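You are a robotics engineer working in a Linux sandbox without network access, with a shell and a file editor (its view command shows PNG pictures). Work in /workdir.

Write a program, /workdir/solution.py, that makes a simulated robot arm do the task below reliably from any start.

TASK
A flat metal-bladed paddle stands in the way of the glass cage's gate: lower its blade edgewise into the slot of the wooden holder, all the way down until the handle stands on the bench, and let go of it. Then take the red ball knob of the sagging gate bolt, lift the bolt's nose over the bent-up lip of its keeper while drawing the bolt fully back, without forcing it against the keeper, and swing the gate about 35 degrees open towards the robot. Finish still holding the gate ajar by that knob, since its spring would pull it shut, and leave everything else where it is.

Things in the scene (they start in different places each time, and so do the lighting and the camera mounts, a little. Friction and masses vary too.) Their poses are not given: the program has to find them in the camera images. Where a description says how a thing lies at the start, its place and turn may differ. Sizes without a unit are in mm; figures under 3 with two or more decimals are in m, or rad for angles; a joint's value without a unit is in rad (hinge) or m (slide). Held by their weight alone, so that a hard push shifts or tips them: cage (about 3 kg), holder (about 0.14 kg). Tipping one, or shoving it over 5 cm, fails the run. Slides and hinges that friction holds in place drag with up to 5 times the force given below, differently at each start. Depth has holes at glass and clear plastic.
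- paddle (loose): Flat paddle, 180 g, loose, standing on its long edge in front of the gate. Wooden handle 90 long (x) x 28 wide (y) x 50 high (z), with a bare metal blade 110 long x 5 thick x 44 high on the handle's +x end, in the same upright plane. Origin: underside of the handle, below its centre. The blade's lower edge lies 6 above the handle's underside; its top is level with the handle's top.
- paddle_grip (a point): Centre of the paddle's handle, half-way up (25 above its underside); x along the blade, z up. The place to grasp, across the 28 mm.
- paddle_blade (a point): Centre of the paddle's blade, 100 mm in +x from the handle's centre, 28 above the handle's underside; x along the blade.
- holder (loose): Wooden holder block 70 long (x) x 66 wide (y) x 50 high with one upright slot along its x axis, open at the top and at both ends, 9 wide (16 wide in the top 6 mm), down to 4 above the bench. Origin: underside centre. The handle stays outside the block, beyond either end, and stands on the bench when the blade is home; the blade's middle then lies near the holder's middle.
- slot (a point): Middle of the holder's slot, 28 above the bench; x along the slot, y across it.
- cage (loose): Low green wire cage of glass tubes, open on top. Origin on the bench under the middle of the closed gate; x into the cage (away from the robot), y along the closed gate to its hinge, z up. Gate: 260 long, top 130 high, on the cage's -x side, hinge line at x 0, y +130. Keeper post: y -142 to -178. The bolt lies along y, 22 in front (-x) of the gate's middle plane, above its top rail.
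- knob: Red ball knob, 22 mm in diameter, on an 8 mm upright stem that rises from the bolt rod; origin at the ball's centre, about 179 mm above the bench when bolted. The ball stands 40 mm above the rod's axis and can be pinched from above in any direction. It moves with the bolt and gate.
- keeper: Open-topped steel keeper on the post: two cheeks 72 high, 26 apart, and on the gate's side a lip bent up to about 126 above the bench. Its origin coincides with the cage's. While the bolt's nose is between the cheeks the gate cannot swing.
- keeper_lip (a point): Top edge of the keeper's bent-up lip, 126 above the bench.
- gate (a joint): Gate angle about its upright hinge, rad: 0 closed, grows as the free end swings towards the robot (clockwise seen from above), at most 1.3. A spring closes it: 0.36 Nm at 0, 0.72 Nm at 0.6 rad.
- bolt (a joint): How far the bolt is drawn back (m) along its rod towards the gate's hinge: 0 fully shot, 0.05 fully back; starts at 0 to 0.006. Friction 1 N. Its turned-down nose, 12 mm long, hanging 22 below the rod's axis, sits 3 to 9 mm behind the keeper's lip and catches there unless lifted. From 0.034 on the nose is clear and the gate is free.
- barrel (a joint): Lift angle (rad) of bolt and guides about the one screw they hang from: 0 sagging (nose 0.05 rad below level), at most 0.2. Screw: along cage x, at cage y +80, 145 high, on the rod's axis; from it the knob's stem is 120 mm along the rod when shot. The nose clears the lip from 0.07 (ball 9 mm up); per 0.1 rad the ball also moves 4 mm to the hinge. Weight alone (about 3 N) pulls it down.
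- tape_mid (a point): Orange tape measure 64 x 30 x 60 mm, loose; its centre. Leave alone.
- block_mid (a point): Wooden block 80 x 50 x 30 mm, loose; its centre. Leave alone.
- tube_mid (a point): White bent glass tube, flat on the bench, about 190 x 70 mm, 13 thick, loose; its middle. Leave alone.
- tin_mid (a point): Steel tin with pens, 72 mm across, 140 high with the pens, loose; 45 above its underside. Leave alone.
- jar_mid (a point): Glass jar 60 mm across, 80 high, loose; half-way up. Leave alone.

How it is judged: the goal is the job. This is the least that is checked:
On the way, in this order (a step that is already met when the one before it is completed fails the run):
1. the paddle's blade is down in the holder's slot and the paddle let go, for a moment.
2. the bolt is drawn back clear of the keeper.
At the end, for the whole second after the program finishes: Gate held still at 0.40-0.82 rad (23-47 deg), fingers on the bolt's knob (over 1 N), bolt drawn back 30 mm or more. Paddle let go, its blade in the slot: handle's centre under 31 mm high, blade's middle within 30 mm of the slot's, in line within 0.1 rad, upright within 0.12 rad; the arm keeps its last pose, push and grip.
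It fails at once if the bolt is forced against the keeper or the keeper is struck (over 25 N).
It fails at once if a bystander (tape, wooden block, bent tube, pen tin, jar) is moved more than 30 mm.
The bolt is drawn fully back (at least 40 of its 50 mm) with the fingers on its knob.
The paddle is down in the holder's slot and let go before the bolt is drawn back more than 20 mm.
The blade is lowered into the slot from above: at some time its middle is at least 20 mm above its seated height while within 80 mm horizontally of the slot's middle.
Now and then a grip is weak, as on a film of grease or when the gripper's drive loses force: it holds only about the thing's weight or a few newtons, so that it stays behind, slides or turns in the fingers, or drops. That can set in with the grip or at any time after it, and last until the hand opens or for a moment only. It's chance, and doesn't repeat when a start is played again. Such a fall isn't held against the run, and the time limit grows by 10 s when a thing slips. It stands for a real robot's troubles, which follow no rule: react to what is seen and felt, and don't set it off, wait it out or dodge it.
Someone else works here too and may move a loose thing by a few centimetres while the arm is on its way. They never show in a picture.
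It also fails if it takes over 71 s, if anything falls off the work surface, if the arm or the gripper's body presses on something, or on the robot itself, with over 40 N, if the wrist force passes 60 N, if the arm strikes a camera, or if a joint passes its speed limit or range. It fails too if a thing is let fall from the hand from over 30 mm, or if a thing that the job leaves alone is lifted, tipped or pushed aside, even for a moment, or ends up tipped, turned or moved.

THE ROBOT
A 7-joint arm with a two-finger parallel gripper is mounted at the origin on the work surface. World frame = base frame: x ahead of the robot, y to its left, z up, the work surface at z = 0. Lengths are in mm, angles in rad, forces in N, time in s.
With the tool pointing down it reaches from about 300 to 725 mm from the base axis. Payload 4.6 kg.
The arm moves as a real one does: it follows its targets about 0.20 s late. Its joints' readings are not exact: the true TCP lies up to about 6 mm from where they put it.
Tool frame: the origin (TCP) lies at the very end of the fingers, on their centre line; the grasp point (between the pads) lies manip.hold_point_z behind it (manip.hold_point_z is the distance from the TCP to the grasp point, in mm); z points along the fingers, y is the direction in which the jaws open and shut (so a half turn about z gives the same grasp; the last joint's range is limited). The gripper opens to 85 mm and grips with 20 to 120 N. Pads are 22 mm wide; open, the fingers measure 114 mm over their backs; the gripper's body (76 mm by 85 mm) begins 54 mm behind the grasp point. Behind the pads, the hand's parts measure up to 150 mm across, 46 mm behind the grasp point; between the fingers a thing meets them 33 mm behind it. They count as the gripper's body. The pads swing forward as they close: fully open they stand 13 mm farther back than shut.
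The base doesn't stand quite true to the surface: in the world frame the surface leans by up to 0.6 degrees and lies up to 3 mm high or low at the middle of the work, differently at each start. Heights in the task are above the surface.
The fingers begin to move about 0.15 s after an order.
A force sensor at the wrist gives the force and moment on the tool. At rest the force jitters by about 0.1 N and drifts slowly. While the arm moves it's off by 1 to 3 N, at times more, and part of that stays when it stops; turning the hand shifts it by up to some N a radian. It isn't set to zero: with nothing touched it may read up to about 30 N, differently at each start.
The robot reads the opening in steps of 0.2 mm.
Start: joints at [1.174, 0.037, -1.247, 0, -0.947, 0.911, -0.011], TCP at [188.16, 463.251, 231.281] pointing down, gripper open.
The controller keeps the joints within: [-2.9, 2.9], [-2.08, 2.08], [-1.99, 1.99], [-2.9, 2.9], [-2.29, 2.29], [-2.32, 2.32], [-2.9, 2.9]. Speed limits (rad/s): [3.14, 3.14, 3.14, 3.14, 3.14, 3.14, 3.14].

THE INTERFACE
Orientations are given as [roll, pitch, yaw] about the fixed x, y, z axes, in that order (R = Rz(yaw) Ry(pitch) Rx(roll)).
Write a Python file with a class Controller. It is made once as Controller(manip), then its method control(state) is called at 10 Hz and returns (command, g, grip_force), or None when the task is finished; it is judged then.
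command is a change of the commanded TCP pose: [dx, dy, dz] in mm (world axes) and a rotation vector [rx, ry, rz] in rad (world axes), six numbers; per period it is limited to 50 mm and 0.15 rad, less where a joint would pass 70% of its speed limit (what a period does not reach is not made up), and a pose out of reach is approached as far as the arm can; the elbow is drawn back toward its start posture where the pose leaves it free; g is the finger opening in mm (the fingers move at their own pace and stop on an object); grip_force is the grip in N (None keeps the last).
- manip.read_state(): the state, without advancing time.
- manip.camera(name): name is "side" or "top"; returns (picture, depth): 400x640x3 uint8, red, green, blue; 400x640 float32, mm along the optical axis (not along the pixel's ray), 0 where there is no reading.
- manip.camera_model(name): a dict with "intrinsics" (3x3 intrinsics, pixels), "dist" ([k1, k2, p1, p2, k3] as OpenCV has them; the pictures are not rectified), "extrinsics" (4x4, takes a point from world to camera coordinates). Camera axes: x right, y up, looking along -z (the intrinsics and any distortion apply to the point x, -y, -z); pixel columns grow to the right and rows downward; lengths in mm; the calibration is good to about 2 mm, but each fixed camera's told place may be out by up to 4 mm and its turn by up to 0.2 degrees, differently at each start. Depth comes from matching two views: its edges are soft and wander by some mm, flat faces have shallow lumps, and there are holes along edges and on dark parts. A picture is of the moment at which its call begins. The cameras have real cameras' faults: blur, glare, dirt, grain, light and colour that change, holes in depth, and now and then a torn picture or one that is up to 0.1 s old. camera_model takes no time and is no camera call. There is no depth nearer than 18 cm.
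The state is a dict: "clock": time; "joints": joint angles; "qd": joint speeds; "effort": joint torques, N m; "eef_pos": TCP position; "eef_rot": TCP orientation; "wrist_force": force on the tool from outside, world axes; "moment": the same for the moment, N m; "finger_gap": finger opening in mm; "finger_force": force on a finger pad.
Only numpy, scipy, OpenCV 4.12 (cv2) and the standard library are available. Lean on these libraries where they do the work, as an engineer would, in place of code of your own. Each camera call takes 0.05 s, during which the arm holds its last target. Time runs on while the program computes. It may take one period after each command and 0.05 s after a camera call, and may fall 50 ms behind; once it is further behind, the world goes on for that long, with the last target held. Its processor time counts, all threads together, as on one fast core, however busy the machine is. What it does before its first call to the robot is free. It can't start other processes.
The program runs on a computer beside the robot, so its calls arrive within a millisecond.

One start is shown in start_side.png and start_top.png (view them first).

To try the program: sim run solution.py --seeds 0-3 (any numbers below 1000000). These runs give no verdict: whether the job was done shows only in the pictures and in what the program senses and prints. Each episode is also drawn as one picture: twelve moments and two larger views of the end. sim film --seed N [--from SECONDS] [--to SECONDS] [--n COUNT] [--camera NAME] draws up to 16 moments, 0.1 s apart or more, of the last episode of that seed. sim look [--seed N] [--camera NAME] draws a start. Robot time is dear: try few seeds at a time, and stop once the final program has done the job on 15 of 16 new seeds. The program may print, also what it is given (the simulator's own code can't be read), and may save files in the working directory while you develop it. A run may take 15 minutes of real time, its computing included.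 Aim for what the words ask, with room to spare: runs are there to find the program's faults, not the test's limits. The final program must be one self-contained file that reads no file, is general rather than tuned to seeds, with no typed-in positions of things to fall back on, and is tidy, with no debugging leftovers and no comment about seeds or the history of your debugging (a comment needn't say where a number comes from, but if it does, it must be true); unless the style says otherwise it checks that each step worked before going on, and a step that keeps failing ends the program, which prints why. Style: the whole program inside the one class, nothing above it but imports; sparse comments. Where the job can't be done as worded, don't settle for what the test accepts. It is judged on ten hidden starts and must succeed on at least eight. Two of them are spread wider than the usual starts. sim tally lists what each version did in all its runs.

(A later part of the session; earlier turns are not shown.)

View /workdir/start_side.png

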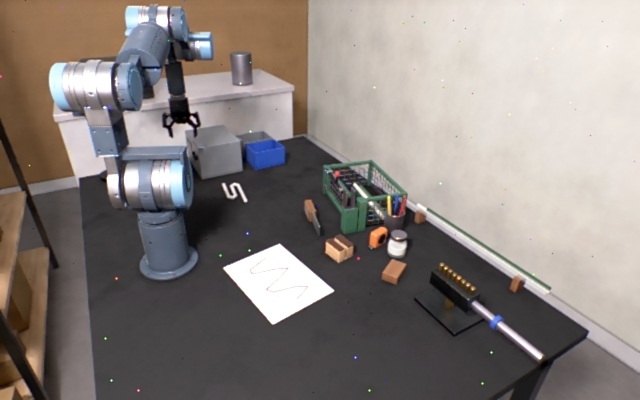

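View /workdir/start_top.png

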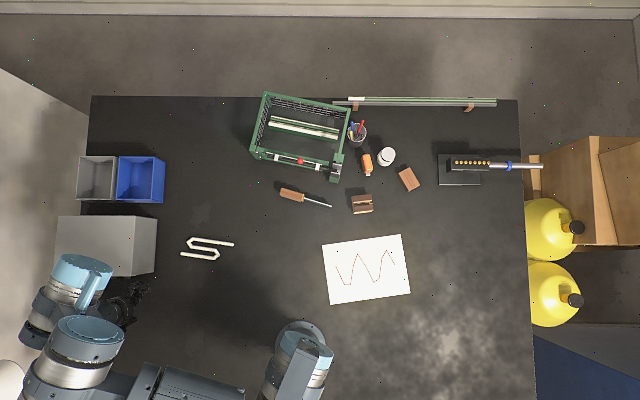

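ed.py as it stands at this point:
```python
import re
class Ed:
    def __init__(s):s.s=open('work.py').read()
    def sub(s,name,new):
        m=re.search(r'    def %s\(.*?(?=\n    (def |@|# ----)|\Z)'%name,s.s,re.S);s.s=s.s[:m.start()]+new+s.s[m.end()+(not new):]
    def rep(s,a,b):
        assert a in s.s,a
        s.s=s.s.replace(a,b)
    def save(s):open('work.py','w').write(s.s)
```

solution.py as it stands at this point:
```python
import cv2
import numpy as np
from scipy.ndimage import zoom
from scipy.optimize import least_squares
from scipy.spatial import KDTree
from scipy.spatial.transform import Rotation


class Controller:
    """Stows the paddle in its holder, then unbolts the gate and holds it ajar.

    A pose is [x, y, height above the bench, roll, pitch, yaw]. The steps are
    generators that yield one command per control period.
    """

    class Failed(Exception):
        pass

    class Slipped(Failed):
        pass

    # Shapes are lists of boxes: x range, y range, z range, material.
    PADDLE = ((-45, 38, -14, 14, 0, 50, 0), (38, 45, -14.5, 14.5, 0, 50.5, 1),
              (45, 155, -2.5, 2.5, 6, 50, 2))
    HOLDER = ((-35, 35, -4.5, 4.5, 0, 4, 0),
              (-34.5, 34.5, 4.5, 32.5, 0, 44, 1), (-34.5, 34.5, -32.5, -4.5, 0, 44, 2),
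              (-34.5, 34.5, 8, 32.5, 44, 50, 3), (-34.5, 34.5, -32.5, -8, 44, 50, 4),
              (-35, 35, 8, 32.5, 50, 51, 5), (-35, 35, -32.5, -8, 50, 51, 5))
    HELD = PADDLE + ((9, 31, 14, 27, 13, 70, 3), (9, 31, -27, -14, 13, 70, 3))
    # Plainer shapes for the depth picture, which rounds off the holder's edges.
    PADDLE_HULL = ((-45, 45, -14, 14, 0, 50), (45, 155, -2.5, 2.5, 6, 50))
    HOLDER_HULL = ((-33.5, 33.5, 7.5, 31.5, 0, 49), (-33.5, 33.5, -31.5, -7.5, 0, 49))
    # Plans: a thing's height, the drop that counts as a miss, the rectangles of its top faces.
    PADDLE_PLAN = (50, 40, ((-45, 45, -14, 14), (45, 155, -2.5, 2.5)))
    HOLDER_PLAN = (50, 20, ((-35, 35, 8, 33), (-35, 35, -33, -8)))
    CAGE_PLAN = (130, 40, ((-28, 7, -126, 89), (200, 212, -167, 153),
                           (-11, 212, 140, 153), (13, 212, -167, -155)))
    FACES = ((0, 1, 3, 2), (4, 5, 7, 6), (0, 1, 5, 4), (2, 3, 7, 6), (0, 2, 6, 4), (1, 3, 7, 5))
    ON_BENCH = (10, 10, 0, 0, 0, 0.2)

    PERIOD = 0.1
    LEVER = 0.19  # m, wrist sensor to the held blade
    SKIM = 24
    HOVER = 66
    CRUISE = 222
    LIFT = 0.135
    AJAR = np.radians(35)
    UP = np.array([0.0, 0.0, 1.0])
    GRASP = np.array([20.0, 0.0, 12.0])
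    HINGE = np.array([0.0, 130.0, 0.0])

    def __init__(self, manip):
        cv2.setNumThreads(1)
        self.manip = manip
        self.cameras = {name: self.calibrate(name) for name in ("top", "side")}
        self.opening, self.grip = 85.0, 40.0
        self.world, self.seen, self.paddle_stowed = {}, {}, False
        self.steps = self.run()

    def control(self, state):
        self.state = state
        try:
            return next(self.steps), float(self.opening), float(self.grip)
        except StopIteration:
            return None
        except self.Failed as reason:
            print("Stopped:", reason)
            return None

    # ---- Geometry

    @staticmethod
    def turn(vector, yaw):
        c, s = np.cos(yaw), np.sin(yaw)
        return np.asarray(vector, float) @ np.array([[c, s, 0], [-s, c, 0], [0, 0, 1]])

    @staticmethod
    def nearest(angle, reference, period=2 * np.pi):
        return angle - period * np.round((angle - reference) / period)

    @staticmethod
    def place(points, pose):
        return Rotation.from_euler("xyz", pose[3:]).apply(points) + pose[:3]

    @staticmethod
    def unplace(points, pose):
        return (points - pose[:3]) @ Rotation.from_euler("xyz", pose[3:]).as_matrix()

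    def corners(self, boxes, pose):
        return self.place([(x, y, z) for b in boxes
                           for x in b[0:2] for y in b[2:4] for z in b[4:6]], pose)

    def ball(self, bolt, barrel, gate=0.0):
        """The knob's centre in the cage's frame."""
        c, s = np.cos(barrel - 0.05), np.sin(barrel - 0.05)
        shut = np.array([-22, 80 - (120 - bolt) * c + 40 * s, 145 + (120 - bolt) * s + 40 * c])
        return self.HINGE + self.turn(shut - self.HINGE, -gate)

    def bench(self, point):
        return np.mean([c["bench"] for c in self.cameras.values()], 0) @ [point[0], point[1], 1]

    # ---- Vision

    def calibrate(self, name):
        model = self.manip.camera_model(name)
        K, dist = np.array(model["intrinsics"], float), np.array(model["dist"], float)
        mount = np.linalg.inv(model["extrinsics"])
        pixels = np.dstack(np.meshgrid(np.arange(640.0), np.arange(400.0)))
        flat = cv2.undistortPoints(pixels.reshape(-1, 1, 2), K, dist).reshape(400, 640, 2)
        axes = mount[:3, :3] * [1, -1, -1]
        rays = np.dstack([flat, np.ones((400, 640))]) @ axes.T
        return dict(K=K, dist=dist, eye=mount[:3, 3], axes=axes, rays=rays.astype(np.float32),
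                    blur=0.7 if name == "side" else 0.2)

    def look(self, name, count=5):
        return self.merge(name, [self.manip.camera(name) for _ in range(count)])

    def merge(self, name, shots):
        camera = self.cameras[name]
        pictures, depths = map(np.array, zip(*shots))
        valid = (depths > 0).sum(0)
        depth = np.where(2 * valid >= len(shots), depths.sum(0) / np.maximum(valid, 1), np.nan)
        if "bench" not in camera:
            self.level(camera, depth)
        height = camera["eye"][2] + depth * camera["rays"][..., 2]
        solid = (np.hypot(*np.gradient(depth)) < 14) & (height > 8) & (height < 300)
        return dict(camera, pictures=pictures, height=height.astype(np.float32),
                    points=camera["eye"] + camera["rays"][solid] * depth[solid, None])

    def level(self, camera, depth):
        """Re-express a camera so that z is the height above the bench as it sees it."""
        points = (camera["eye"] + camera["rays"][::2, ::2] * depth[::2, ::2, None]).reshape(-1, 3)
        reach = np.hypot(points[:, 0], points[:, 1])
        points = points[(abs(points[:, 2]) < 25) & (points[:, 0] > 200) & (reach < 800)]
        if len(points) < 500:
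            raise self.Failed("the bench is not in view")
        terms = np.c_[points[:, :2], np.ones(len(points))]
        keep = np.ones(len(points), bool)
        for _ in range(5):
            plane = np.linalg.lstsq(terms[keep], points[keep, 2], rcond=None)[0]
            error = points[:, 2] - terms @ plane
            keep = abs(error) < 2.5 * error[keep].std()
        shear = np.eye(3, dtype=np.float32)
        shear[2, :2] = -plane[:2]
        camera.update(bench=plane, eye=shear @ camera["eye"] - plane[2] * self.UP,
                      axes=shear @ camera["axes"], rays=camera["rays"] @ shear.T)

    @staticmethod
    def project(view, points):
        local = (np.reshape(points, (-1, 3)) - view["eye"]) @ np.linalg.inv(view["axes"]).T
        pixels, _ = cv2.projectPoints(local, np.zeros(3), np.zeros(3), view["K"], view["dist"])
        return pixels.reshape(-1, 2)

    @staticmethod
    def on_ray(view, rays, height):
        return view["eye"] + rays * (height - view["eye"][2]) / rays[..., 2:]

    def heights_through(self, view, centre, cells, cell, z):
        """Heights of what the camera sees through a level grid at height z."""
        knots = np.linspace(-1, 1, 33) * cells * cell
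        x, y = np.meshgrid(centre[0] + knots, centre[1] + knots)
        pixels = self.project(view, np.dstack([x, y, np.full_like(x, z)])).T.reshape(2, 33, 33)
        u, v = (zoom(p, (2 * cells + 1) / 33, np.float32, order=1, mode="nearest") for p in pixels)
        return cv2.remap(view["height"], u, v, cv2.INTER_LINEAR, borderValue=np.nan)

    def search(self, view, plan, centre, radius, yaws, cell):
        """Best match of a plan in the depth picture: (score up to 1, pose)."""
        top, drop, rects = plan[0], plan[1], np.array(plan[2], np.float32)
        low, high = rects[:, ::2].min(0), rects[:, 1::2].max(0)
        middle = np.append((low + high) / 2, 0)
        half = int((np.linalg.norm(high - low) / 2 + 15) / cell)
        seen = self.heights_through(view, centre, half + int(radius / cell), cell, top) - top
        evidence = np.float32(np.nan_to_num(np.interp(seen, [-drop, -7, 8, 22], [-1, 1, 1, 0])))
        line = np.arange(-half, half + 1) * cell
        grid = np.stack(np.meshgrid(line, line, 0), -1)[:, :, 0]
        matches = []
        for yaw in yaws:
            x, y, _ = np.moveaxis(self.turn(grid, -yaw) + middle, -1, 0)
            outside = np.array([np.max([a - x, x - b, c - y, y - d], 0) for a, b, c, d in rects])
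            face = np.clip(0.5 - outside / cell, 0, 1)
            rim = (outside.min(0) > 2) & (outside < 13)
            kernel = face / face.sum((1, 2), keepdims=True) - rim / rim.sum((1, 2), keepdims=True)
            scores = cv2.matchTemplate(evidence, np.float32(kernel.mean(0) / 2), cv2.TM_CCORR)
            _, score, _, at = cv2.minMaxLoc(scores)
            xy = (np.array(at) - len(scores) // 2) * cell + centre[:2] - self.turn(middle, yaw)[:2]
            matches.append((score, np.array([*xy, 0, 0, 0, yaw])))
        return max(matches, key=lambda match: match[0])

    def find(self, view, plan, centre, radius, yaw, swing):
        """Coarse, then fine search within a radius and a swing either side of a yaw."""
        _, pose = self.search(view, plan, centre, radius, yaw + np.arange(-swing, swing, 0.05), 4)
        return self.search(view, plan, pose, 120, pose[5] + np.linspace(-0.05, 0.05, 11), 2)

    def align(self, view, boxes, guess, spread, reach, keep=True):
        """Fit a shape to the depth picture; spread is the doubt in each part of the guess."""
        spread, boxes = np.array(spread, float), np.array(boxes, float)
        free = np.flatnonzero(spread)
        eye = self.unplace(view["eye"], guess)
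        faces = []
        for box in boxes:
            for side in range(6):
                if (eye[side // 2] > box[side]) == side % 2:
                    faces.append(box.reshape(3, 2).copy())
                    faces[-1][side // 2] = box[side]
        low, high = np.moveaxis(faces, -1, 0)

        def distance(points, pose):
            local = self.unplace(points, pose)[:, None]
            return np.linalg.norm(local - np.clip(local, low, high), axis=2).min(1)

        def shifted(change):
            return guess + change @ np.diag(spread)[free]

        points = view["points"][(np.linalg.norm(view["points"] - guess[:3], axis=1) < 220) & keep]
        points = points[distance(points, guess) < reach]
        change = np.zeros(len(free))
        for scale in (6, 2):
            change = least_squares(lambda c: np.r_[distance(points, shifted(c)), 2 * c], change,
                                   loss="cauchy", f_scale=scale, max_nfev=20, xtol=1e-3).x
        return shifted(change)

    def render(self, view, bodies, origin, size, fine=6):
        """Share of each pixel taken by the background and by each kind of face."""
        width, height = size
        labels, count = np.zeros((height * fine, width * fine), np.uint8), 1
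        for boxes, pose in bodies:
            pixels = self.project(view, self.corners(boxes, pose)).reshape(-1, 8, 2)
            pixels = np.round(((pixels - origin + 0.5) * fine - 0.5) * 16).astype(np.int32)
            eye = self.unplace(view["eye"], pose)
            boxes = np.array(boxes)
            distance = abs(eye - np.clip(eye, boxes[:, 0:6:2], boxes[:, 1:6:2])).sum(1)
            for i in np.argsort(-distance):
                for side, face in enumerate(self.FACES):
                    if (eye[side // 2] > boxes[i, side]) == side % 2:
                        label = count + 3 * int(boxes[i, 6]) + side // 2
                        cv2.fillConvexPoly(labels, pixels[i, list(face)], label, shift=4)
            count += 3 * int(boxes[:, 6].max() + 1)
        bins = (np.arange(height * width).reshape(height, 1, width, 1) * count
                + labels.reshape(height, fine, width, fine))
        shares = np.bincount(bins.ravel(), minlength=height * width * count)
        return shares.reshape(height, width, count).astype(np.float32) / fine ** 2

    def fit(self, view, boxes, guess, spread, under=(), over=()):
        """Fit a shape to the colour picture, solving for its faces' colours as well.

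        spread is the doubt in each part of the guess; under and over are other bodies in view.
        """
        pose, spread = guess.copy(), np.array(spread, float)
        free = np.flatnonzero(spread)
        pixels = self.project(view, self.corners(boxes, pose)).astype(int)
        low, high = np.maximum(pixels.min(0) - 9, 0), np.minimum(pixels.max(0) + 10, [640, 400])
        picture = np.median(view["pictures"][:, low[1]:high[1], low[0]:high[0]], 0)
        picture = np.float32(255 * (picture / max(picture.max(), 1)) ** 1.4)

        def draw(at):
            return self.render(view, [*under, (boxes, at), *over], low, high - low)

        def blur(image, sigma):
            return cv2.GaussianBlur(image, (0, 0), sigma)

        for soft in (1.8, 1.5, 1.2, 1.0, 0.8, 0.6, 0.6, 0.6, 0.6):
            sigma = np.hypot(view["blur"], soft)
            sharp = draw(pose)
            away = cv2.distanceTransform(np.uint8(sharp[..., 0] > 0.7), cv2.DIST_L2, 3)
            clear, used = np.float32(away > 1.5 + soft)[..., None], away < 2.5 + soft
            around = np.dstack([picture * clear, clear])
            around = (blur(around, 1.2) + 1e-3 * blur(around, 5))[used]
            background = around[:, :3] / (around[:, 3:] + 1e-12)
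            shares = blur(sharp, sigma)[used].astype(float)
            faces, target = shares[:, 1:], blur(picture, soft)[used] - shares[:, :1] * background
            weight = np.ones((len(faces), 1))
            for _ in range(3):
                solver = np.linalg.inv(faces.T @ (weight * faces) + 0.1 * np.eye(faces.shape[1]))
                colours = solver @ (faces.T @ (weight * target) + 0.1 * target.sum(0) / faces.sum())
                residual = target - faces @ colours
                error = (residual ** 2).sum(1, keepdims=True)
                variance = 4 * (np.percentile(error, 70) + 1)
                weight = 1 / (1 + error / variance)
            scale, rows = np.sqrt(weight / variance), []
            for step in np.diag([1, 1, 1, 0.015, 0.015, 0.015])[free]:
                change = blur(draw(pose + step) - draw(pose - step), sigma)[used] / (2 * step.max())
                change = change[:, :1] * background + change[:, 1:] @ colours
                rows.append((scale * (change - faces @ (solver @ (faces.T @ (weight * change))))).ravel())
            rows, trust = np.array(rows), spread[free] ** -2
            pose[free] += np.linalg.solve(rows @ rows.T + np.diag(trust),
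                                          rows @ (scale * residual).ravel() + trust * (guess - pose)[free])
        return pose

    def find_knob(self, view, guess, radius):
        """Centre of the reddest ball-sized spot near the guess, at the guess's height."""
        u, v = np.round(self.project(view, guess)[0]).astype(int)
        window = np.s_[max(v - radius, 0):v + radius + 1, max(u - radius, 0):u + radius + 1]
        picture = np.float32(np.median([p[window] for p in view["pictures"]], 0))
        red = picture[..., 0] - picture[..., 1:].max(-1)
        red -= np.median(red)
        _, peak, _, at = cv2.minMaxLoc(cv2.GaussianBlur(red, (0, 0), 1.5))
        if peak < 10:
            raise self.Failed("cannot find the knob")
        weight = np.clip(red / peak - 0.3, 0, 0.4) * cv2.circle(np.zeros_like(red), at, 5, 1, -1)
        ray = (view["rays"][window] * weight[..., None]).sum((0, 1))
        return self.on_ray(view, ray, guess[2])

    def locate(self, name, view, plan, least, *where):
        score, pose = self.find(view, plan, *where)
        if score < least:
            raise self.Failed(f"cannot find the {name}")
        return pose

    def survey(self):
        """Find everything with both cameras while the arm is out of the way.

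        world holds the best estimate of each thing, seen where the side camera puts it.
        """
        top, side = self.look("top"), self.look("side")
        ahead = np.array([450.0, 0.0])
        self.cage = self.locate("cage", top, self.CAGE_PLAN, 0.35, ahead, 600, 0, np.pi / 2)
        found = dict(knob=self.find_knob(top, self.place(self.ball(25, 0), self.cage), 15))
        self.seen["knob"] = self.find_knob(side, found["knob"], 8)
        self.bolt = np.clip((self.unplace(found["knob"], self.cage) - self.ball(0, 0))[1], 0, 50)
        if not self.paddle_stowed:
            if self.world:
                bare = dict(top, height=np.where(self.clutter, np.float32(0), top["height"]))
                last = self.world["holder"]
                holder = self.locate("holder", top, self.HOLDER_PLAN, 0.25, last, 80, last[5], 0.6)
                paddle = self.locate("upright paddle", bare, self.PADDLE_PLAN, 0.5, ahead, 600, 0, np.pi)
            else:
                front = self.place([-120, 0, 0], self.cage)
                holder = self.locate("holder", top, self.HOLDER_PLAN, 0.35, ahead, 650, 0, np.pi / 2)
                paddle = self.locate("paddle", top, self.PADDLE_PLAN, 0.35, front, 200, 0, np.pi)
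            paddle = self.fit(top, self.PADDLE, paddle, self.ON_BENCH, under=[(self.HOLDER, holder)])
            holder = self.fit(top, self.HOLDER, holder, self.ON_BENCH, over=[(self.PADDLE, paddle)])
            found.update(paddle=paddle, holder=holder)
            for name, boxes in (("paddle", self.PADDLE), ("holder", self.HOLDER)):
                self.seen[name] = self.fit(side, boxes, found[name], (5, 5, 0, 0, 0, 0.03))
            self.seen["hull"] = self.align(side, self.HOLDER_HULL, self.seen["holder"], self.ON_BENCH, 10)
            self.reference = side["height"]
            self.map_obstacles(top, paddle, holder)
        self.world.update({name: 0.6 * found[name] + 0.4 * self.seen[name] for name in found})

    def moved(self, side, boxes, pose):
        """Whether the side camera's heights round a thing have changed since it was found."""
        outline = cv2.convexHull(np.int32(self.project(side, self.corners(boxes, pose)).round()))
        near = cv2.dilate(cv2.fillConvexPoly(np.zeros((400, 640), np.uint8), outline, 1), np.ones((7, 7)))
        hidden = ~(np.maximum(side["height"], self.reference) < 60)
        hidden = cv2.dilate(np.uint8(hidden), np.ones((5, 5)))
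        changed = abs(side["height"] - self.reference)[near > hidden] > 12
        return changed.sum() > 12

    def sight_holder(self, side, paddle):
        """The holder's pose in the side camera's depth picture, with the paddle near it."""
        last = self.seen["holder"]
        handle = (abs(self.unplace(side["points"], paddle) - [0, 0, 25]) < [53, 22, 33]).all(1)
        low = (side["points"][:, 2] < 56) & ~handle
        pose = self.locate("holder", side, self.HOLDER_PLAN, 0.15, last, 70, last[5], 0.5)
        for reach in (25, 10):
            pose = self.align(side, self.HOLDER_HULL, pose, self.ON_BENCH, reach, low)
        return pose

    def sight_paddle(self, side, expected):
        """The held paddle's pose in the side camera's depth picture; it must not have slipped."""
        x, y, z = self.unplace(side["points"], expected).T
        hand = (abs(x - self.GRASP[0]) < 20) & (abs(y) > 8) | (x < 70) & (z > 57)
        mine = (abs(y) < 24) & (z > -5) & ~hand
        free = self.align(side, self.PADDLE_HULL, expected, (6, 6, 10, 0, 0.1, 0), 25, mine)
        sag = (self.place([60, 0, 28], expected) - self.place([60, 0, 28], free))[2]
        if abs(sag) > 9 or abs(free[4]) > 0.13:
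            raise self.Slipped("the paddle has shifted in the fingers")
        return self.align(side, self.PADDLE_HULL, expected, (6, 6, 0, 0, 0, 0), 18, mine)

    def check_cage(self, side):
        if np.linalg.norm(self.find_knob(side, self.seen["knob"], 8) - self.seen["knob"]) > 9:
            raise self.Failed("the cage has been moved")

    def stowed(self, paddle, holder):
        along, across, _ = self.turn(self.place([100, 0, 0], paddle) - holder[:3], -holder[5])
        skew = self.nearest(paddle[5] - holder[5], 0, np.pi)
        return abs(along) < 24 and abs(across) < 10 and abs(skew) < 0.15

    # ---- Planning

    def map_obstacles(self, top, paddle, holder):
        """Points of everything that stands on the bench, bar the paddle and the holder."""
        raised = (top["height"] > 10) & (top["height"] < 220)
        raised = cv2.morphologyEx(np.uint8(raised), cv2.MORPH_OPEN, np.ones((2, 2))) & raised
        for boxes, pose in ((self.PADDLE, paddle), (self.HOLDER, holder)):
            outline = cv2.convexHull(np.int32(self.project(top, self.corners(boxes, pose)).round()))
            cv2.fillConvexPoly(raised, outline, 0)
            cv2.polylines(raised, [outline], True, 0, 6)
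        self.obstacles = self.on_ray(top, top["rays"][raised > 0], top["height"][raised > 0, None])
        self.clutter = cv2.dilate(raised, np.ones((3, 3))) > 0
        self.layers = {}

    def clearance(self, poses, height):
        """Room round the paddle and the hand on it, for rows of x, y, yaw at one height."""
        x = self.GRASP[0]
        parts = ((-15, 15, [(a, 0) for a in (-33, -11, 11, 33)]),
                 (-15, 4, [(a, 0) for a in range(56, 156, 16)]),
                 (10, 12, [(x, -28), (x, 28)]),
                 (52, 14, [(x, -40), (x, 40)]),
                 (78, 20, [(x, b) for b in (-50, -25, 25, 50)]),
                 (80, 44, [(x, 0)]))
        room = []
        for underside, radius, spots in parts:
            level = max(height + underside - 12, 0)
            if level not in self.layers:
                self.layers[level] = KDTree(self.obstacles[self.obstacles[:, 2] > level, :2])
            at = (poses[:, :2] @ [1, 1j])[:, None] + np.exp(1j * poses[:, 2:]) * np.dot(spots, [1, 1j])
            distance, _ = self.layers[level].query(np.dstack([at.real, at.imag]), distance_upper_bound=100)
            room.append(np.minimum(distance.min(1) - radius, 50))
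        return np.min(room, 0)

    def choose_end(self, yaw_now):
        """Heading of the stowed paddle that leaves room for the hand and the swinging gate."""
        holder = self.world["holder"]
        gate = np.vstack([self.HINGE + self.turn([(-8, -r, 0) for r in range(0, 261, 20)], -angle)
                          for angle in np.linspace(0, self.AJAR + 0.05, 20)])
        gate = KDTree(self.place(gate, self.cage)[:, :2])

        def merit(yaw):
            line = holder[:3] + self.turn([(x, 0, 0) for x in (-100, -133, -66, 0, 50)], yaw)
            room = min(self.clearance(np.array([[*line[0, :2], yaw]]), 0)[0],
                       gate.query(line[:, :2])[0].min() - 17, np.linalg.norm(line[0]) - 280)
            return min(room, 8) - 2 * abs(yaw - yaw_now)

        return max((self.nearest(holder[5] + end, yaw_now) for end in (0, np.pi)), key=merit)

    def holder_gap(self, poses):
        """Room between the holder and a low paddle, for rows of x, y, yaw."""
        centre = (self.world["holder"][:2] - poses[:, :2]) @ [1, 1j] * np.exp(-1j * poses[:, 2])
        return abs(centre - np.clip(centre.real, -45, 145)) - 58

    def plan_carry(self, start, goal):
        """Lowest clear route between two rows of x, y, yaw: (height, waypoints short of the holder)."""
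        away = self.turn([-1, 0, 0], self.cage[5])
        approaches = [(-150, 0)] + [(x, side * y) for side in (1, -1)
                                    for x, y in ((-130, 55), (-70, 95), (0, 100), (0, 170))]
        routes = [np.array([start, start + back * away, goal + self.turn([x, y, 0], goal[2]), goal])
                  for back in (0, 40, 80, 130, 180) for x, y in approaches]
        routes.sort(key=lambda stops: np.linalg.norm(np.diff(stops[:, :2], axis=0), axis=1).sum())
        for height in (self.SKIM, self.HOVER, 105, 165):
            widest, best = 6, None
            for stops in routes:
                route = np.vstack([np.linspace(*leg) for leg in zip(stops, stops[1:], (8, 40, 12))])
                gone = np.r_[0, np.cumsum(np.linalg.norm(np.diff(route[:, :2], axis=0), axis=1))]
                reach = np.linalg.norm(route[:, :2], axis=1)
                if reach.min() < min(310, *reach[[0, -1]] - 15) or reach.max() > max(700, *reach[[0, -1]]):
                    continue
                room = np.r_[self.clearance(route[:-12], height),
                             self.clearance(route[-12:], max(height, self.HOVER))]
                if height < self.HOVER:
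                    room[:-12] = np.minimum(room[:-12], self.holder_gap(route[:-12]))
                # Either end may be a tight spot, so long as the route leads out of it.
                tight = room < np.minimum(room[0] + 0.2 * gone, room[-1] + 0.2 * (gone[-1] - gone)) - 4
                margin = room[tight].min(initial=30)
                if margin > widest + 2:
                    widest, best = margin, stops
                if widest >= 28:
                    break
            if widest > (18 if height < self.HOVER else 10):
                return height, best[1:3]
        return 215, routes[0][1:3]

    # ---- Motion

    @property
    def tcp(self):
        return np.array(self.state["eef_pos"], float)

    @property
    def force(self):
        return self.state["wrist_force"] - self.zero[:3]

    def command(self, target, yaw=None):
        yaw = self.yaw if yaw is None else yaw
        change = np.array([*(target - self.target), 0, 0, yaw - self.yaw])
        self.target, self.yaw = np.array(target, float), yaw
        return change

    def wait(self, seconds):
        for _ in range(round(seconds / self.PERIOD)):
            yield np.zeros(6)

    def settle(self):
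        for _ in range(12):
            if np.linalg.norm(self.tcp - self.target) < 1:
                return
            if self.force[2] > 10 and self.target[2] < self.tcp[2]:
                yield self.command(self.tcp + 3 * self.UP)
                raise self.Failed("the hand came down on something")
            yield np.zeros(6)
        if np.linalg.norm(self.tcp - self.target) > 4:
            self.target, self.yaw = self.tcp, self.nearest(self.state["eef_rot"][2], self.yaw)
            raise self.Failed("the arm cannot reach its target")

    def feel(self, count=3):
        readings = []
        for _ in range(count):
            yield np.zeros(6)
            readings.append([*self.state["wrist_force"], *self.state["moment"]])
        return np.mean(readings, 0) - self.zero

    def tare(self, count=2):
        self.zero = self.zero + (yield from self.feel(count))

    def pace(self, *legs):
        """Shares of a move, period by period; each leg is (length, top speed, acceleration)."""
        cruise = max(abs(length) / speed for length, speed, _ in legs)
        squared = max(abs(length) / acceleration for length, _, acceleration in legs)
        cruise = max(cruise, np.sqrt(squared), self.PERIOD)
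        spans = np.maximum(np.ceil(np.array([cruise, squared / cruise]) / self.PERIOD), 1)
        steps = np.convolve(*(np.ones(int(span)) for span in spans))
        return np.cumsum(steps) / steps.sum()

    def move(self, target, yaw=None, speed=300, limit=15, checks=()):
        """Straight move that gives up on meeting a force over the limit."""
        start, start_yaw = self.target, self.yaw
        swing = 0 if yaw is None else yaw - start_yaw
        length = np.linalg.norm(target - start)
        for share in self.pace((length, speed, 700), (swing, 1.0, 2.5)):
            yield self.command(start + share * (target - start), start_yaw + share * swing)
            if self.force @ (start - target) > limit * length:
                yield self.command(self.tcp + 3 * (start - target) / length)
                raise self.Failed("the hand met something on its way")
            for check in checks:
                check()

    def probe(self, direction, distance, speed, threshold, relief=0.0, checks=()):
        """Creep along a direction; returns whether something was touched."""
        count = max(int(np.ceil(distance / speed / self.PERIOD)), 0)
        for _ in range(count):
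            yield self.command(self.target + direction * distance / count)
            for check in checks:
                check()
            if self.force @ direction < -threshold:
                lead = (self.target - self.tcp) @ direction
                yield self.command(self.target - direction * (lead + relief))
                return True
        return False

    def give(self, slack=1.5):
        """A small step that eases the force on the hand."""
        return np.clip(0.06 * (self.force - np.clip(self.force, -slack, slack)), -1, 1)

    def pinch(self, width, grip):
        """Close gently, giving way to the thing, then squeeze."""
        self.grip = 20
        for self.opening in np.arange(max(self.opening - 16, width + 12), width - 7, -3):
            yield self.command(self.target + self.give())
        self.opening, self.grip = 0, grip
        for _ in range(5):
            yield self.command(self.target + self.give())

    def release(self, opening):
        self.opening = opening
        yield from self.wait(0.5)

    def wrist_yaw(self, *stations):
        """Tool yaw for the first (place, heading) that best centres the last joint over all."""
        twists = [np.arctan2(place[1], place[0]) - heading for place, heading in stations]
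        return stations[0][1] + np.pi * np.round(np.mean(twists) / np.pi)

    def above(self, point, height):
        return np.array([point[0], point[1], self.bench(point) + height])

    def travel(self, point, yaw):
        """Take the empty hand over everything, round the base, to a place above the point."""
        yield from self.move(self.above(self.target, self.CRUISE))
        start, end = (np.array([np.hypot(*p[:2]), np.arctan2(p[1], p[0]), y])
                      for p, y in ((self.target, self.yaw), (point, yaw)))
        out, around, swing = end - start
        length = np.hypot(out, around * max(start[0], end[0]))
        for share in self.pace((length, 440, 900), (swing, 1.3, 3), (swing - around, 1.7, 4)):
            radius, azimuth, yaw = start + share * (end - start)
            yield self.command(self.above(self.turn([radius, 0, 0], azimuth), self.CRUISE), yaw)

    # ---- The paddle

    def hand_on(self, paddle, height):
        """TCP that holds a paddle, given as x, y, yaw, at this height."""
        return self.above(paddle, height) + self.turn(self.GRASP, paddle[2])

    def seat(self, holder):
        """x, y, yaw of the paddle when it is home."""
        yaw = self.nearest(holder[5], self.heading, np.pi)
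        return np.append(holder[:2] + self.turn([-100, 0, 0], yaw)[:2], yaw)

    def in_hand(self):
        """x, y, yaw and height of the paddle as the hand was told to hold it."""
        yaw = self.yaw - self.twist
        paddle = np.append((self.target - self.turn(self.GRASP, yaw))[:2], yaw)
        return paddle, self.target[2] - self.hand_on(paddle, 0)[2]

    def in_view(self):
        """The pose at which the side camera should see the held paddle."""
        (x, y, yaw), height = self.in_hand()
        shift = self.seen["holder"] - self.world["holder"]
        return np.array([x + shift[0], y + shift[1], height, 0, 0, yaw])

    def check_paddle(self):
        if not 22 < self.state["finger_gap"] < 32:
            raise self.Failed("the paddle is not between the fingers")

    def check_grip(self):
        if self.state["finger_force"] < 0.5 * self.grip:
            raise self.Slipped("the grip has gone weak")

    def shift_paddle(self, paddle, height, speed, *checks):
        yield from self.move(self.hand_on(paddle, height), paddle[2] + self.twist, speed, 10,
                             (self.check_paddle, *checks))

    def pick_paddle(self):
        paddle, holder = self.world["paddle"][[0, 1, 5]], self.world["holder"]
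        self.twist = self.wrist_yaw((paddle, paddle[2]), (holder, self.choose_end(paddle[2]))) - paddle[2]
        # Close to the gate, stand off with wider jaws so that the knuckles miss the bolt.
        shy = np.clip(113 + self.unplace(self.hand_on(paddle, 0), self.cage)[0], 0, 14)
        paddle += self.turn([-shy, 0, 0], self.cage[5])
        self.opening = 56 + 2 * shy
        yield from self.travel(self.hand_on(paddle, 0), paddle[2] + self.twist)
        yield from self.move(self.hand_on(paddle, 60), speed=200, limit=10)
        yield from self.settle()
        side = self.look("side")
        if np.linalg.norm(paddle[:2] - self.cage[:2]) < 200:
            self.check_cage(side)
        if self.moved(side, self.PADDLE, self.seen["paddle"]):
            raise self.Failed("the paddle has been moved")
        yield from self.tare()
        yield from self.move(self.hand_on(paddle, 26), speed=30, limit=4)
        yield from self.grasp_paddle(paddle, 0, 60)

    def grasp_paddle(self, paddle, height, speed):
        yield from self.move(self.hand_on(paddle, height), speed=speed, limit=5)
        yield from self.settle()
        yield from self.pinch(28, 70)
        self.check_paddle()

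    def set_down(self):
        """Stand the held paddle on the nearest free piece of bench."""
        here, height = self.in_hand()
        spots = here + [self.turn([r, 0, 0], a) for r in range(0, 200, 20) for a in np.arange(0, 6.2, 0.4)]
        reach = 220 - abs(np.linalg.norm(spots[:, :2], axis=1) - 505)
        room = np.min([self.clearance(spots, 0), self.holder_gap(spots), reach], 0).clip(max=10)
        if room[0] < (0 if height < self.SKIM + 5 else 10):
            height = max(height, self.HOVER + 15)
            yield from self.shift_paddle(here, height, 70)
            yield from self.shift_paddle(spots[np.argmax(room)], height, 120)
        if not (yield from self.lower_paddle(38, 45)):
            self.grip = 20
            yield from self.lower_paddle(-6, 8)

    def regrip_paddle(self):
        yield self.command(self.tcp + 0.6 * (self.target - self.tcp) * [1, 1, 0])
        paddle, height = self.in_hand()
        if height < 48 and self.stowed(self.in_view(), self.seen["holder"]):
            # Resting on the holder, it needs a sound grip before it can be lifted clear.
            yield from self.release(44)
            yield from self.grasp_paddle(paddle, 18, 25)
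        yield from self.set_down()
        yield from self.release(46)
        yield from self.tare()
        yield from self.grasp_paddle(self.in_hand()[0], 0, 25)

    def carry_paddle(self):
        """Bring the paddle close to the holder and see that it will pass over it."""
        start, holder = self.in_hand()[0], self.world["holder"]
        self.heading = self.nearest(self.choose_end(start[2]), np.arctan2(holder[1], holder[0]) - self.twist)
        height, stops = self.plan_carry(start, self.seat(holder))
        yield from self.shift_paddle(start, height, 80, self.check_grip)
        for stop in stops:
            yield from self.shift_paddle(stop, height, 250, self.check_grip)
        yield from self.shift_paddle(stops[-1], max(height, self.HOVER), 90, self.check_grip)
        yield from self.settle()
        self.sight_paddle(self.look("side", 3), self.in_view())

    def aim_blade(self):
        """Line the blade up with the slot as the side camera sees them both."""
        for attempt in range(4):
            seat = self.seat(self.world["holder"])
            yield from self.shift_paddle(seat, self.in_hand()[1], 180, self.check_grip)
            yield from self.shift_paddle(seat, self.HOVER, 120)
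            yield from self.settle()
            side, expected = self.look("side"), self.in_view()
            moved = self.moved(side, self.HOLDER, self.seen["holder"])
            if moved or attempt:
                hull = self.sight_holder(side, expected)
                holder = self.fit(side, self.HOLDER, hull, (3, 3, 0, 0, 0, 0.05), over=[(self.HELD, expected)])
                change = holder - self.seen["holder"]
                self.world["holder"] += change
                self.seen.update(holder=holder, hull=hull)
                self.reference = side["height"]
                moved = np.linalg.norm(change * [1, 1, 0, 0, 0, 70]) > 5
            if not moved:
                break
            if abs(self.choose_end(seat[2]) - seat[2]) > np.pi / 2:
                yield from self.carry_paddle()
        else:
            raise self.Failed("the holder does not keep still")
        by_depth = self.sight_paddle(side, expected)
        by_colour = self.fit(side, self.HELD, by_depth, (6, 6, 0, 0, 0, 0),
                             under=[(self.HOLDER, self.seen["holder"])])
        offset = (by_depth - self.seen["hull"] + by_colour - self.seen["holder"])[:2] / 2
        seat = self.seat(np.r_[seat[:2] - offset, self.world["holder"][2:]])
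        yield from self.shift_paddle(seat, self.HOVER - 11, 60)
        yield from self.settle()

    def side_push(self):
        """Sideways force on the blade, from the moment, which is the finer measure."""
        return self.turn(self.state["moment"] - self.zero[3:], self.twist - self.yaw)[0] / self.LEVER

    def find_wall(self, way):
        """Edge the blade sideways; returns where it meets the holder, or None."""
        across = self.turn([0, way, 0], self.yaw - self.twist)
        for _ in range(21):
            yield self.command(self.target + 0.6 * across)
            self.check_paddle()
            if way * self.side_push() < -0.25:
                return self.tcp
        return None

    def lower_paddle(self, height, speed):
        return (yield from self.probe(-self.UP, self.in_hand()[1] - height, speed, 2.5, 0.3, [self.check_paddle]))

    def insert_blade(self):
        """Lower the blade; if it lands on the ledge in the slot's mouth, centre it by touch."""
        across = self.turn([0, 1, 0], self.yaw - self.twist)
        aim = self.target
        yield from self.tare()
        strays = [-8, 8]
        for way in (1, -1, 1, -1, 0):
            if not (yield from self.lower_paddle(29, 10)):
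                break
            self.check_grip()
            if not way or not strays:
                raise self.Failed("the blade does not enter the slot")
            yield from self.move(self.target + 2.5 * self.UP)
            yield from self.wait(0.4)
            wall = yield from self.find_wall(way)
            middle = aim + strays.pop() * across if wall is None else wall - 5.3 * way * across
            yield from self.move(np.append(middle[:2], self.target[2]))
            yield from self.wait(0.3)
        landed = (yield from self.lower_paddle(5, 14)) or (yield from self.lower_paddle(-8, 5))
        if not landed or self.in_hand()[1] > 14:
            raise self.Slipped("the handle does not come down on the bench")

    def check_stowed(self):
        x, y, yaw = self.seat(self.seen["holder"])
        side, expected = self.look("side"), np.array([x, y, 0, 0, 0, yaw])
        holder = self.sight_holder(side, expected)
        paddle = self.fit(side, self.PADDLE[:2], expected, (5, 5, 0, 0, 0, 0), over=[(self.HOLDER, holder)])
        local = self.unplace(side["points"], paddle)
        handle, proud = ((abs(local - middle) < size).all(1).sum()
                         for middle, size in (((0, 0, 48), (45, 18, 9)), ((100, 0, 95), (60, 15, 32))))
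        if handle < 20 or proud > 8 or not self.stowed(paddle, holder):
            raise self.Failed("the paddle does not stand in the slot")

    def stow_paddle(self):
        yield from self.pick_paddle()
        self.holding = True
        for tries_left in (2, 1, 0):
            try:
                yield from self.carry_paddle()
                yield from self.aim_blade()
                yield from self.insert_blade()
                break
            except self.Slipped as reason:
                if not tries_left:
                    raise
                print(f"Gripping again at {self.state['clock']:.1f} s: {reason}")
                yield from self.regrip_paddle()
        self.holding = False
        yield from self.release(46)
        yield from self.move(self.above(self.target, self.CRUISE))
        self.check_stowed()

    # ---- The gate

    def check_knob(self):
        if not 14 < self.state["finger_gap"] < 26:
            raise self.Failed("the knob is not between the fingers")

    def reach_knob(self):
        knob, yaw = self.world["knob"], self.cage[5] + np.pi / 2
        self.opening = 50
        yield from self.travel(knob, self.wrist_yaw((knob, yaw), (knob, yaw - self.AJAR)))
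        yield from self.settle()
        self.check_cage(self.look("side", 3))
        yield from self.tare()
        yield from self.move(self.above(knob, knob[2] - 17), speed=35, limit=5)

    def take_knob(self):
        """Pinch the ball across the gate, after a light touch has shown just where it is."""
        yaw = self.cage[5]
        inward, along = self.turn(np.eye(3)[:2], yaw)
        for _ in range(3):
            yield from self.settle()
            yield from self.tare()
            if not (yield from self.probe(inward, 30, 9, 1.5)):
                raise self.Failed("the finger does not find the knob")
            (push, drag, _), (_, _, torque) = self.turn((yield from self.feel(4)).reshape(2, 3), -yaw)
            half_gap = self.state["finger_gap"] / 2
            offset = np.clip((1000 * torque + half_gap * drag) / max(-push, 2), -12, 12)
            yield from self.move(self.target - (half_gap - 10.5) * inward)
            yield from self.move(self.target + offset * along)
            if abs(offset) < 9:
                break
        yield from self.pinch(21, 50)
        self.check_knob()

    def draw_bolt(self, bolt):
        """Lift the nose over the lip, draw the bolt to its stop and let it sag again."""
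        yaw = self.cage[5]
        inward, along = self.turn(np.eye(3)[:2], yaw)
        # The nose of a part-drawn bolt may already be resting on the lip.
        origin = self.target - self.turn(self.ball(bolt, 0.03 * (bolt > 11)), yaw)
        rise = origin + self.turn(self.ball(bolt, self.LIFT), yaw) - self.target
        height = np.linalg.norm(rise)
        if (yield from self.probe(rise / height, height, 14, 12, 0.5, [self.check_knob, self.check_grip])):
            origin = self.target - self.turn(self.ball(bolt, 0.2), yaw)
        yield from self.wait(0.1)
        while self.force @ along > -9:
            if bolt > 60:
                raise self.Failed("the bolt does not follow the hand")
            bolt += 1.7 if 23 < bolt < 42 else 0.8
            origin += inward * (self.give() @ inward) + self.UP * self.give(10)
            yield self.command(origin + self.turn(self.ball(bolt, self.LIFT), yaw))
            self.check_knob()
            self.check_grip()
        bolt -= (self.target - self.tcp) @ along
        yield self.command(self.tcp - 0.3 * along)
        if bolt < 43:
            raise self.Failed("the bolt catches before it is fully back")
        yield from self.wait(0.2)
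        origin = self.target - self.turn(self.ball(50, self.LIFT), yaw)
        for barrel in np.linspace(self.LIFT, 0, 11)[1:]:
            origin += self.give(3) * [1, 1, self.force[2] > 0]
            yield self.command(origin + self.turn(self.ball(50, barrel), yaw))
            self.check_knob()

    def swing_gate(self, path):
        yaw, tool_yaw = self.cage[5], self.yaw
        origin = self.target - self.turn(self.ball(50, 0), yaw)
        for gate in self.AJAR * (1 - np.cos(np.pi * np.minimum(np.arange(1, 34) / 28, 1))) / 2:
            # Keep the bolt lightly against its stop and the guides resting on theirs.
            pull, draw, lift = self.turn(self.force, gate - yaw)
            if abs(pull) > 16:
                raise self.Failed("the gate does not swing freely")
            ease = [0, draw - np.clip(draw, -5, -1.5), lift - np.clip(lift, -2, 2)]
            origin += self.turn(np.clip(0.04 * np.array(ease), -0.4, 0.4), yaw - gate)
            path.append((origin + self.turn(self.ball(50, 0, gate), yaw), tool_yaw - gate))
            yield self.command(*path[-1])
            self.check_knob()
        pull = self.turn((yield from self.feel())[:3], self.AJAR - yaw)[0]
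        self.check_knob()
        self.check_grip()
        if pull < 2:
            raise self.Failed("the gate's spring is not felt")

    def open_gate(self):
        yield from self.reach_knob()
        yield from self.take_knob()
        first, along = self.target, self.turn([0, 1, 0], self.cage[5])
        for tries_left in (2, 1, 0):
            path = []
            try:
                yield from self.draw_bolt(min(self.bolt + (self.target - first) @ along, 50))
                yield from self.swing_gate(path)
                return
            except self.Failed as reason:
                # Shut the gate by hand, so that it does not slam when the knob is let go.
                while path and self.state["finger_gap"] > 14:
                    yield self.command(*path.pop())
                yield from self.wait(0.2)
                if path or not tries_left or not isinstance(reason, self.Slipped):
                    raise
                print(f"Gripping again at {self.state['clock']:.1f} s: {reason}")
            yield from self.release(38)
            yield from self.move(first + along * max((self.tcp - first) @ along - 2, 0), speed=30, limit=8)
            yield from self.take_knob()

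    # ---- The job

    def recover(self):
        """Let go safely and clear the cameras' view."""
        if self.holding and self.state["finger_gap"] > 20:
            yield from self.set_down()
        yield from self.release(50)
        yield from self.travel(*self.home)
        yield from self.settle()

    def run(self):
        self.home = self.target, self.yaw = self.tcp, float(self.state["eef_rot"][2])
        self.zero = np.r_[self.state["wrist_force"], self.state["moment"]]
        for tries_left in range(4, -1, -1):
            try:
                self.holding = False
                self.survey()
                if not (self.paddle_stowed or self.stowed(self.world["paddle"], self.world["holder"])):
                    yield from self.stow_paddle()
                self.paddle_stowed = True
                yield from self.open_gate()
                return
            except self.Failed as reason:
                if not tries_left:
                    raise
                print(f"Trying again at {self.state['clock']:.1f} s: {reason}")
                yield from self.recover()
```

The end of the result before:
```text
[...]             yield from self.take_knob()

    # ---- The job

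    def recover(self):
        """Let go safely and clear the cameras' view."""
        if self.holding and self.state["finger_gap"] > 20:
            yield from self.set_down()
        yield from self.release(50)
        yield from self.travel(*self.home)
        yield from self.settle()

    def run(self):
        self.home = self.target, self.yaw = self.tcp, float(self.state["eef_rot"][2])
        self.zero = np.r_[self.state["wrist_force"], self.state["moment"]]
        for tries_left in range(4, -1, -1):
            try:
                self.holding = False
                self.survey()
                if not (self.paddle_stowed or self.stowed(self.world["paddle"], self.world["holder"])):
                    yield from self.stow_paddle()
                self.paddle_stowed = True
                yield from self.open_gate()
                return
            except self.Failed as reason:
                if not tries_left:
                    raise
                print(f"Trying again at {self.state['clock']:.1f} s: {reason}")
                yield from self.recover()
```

```bash
cd /workdir; python3 - <<'E'
from ed import Ed
e=Ed()
e.rep("bolt > 60","bolt > 64");e.rep("pull < 2:","pull < 1.5:");e.rep("self.twist, speed, 10,","self.twist, speed, 12,");e.rep("speed=200, limit=10","speed=200, limit=12")
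e.rep('''    SKIM = 24
    HOVER = 66
    CRUISE = 222
    LIFT = 0.135
''','''    SKIM, HOVER = 24, 66  # paddle's height when carried, and over the holder
    CRUISE = 222  # empty hand's height
    LIFT = 0.135  # barrel angle while the bolt is drawn
''')
e.rep("    GRASP = np.array([20.0, 0.0, 12.0])\n","    GRASP = np.array([20.0, 0.0, 12.0])  # TCP on the handle, near the paddle's balance point\n")
e.rep("    ON_BENCH = (10, 10, 0, 0, 0, 0.2)\n","    ON_BENCH = (10, 10, 0, 0, 0, 0.2)  # doubt in the pose of a standing thing\n")
e.rep('''        return (yield from self.probe(-self.UP, self.in_hand()[1] - height, speed, 2.5, 0.3, [self.check_paddle]))''','''        distance = self.in_hand()[1] - height
        return (yield from self.probe(-self.UP, distance, speed, 2.5, 0.3, [self.check_paddle]))''')
e.rep("hull, (3, 3, 0, 0, 0, 0.05), over=","hull, (3, 3, 0, 0, 0, 0.05),\n                                  over=")
e.rep('''        parts = ((-15''','''        # Each part: height of its underside, radius, centres of the discs that cover it.
        parts = ((-15''')
e.rep('''        self.home = self.target, self.yaw = self.tcp, float(self.state["eef_rot"][2])
''','''        self.target, self.yaw = self.tcp, float(self.state["eef_rot"][2])
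        self.home = (self.target, self.yaw)
''')
e.save()
E
grep -v '#[DW] ' work.py > solution.py; awk 'length>112' solution.py; wc -l solution.py; sim run solution.py --seeds 100-107
cat > ends.py <<'E'
import sys,glob,os,cv2,numpy as np
T=[]
for n in range(int(sys.argv[1]),int(sys.argv[2])+1):
    im=cv2.imread(max(glob.glob(f'pics/film_*_{n}.png'),key=os.path.getmtime))
    t=cv2.resize(cv2.hconcat([im[780:990,130:450],im[800:1010,790:1060]]),None,fx=1.65,fy=1.65,interpolation=cv2.INTER_CUBIC);cv2.putText(t,str(n),(5,25),0,.9,(0,255,255),2);T.append(t)
if len(T)%2:T.append(T[0]*0)
cv2.imwrite('a.png',cv2.vconcat([cv2.hconcat(T[i:i+2]) for i in range(0,len(T),2)]))
E
python3 ends.py 100 107
```

View /workdir/a.png

```text
908 solution.py
seed 100: ran (43.59 s, 0.64 s of it while the program computed)
  peaks (forces smoothed over 0.04 s; joint_speed as a share of its limit): {'wrist_N': 14.69, 'joint_speed': 0.41}
seed 101: ran (40.98 s, 0.73 s of it while the program computed)
  peaks (forces smoothed over 0.04 s; joint_speed as a share of its limit): {'wrist_N': 18.57, 'joint_speed': 0.32}
seed 102: ran (42.64 s, 0.84 s of it while the program computed)
  peaks (forces smoothed over 0.04 s; joint_speed as a share of its limit): {'wrist_N': 21.54, 'joint_speed': 0.32}; upsets: ['holder was moved 26 mm at 10.1 s']
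seed 103: ran (45.62 s, 0.92 s of it while the program computed)
  peaks (forces smoothed over 0.04 s; joint_speed as a share of its limit): {'wrist_N': 20.13, 'joint_speed': 0.31}; upsets: ['holder was moved 18 mm at 10.7 s']
seed 104: ran (43.93 s, 0.57 s of it while the program computed)
  peaks (forces smoothed over 0.04 s; joint_speed as a share of its limit): {'wrist_N': 17.93, 'joint_speed': 0.32}
seed 105: ran (29.41 s, 1.66 s of it while the program computed)
  peaks (forces smoothed over 0.04 s; joint_speed as a share of its limit): {'wrist_N': 57.05, 'joint_speed': 0.34}; upsets: ['holder was moved 29 mm at 11.7 s']
  printed:
    Trying again at 16.7 s: the hand met something on its way
    Trying again at 23.0 s: cannot find the upright paddle
    Trying again at 24.4 s: cannot find the upright paddle
    Trying again at 25.9 s: cannot find the upright paddle
    Stopped: cannot find the upright paddle
seed 106: ran (42.17 s, 0.62 s of it while the program computed)
  peaks (forces smoothed over 0.04 s; joint_speed as a share of its limit): {'wrist_N': 12.25, 'joint_speed': 0.32}
seed 107: ran (43.91 s, 0.56 s of it while the program computed)
  peaks (forces smoothed over 0.04 s; joint_speed as a share of its limit): {'wrist_N': 21.33, 'joint_speed': 0.34}
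seed 100 drawn, picture: /workdir/pics/film_46_100.png
seed 101 drawn, picture: /workdir/pics/film_46_101.png
seed 102 drawn, picture: /workdir/pics/film_46_102.png
seed 103 drawn, picture: /workdir/pics/film_46_103.png
seed 104 drawn, picture: /workdir/pics/film_46_104.png
seed 105 drawn, picture: /workdir/pics/film_46_105.png
seed 106 drawn, picture: /workdir/pics/film_46_106.png
seed 107 drawn, picture: /workdir/pics/film_46_107.png
8 run
```

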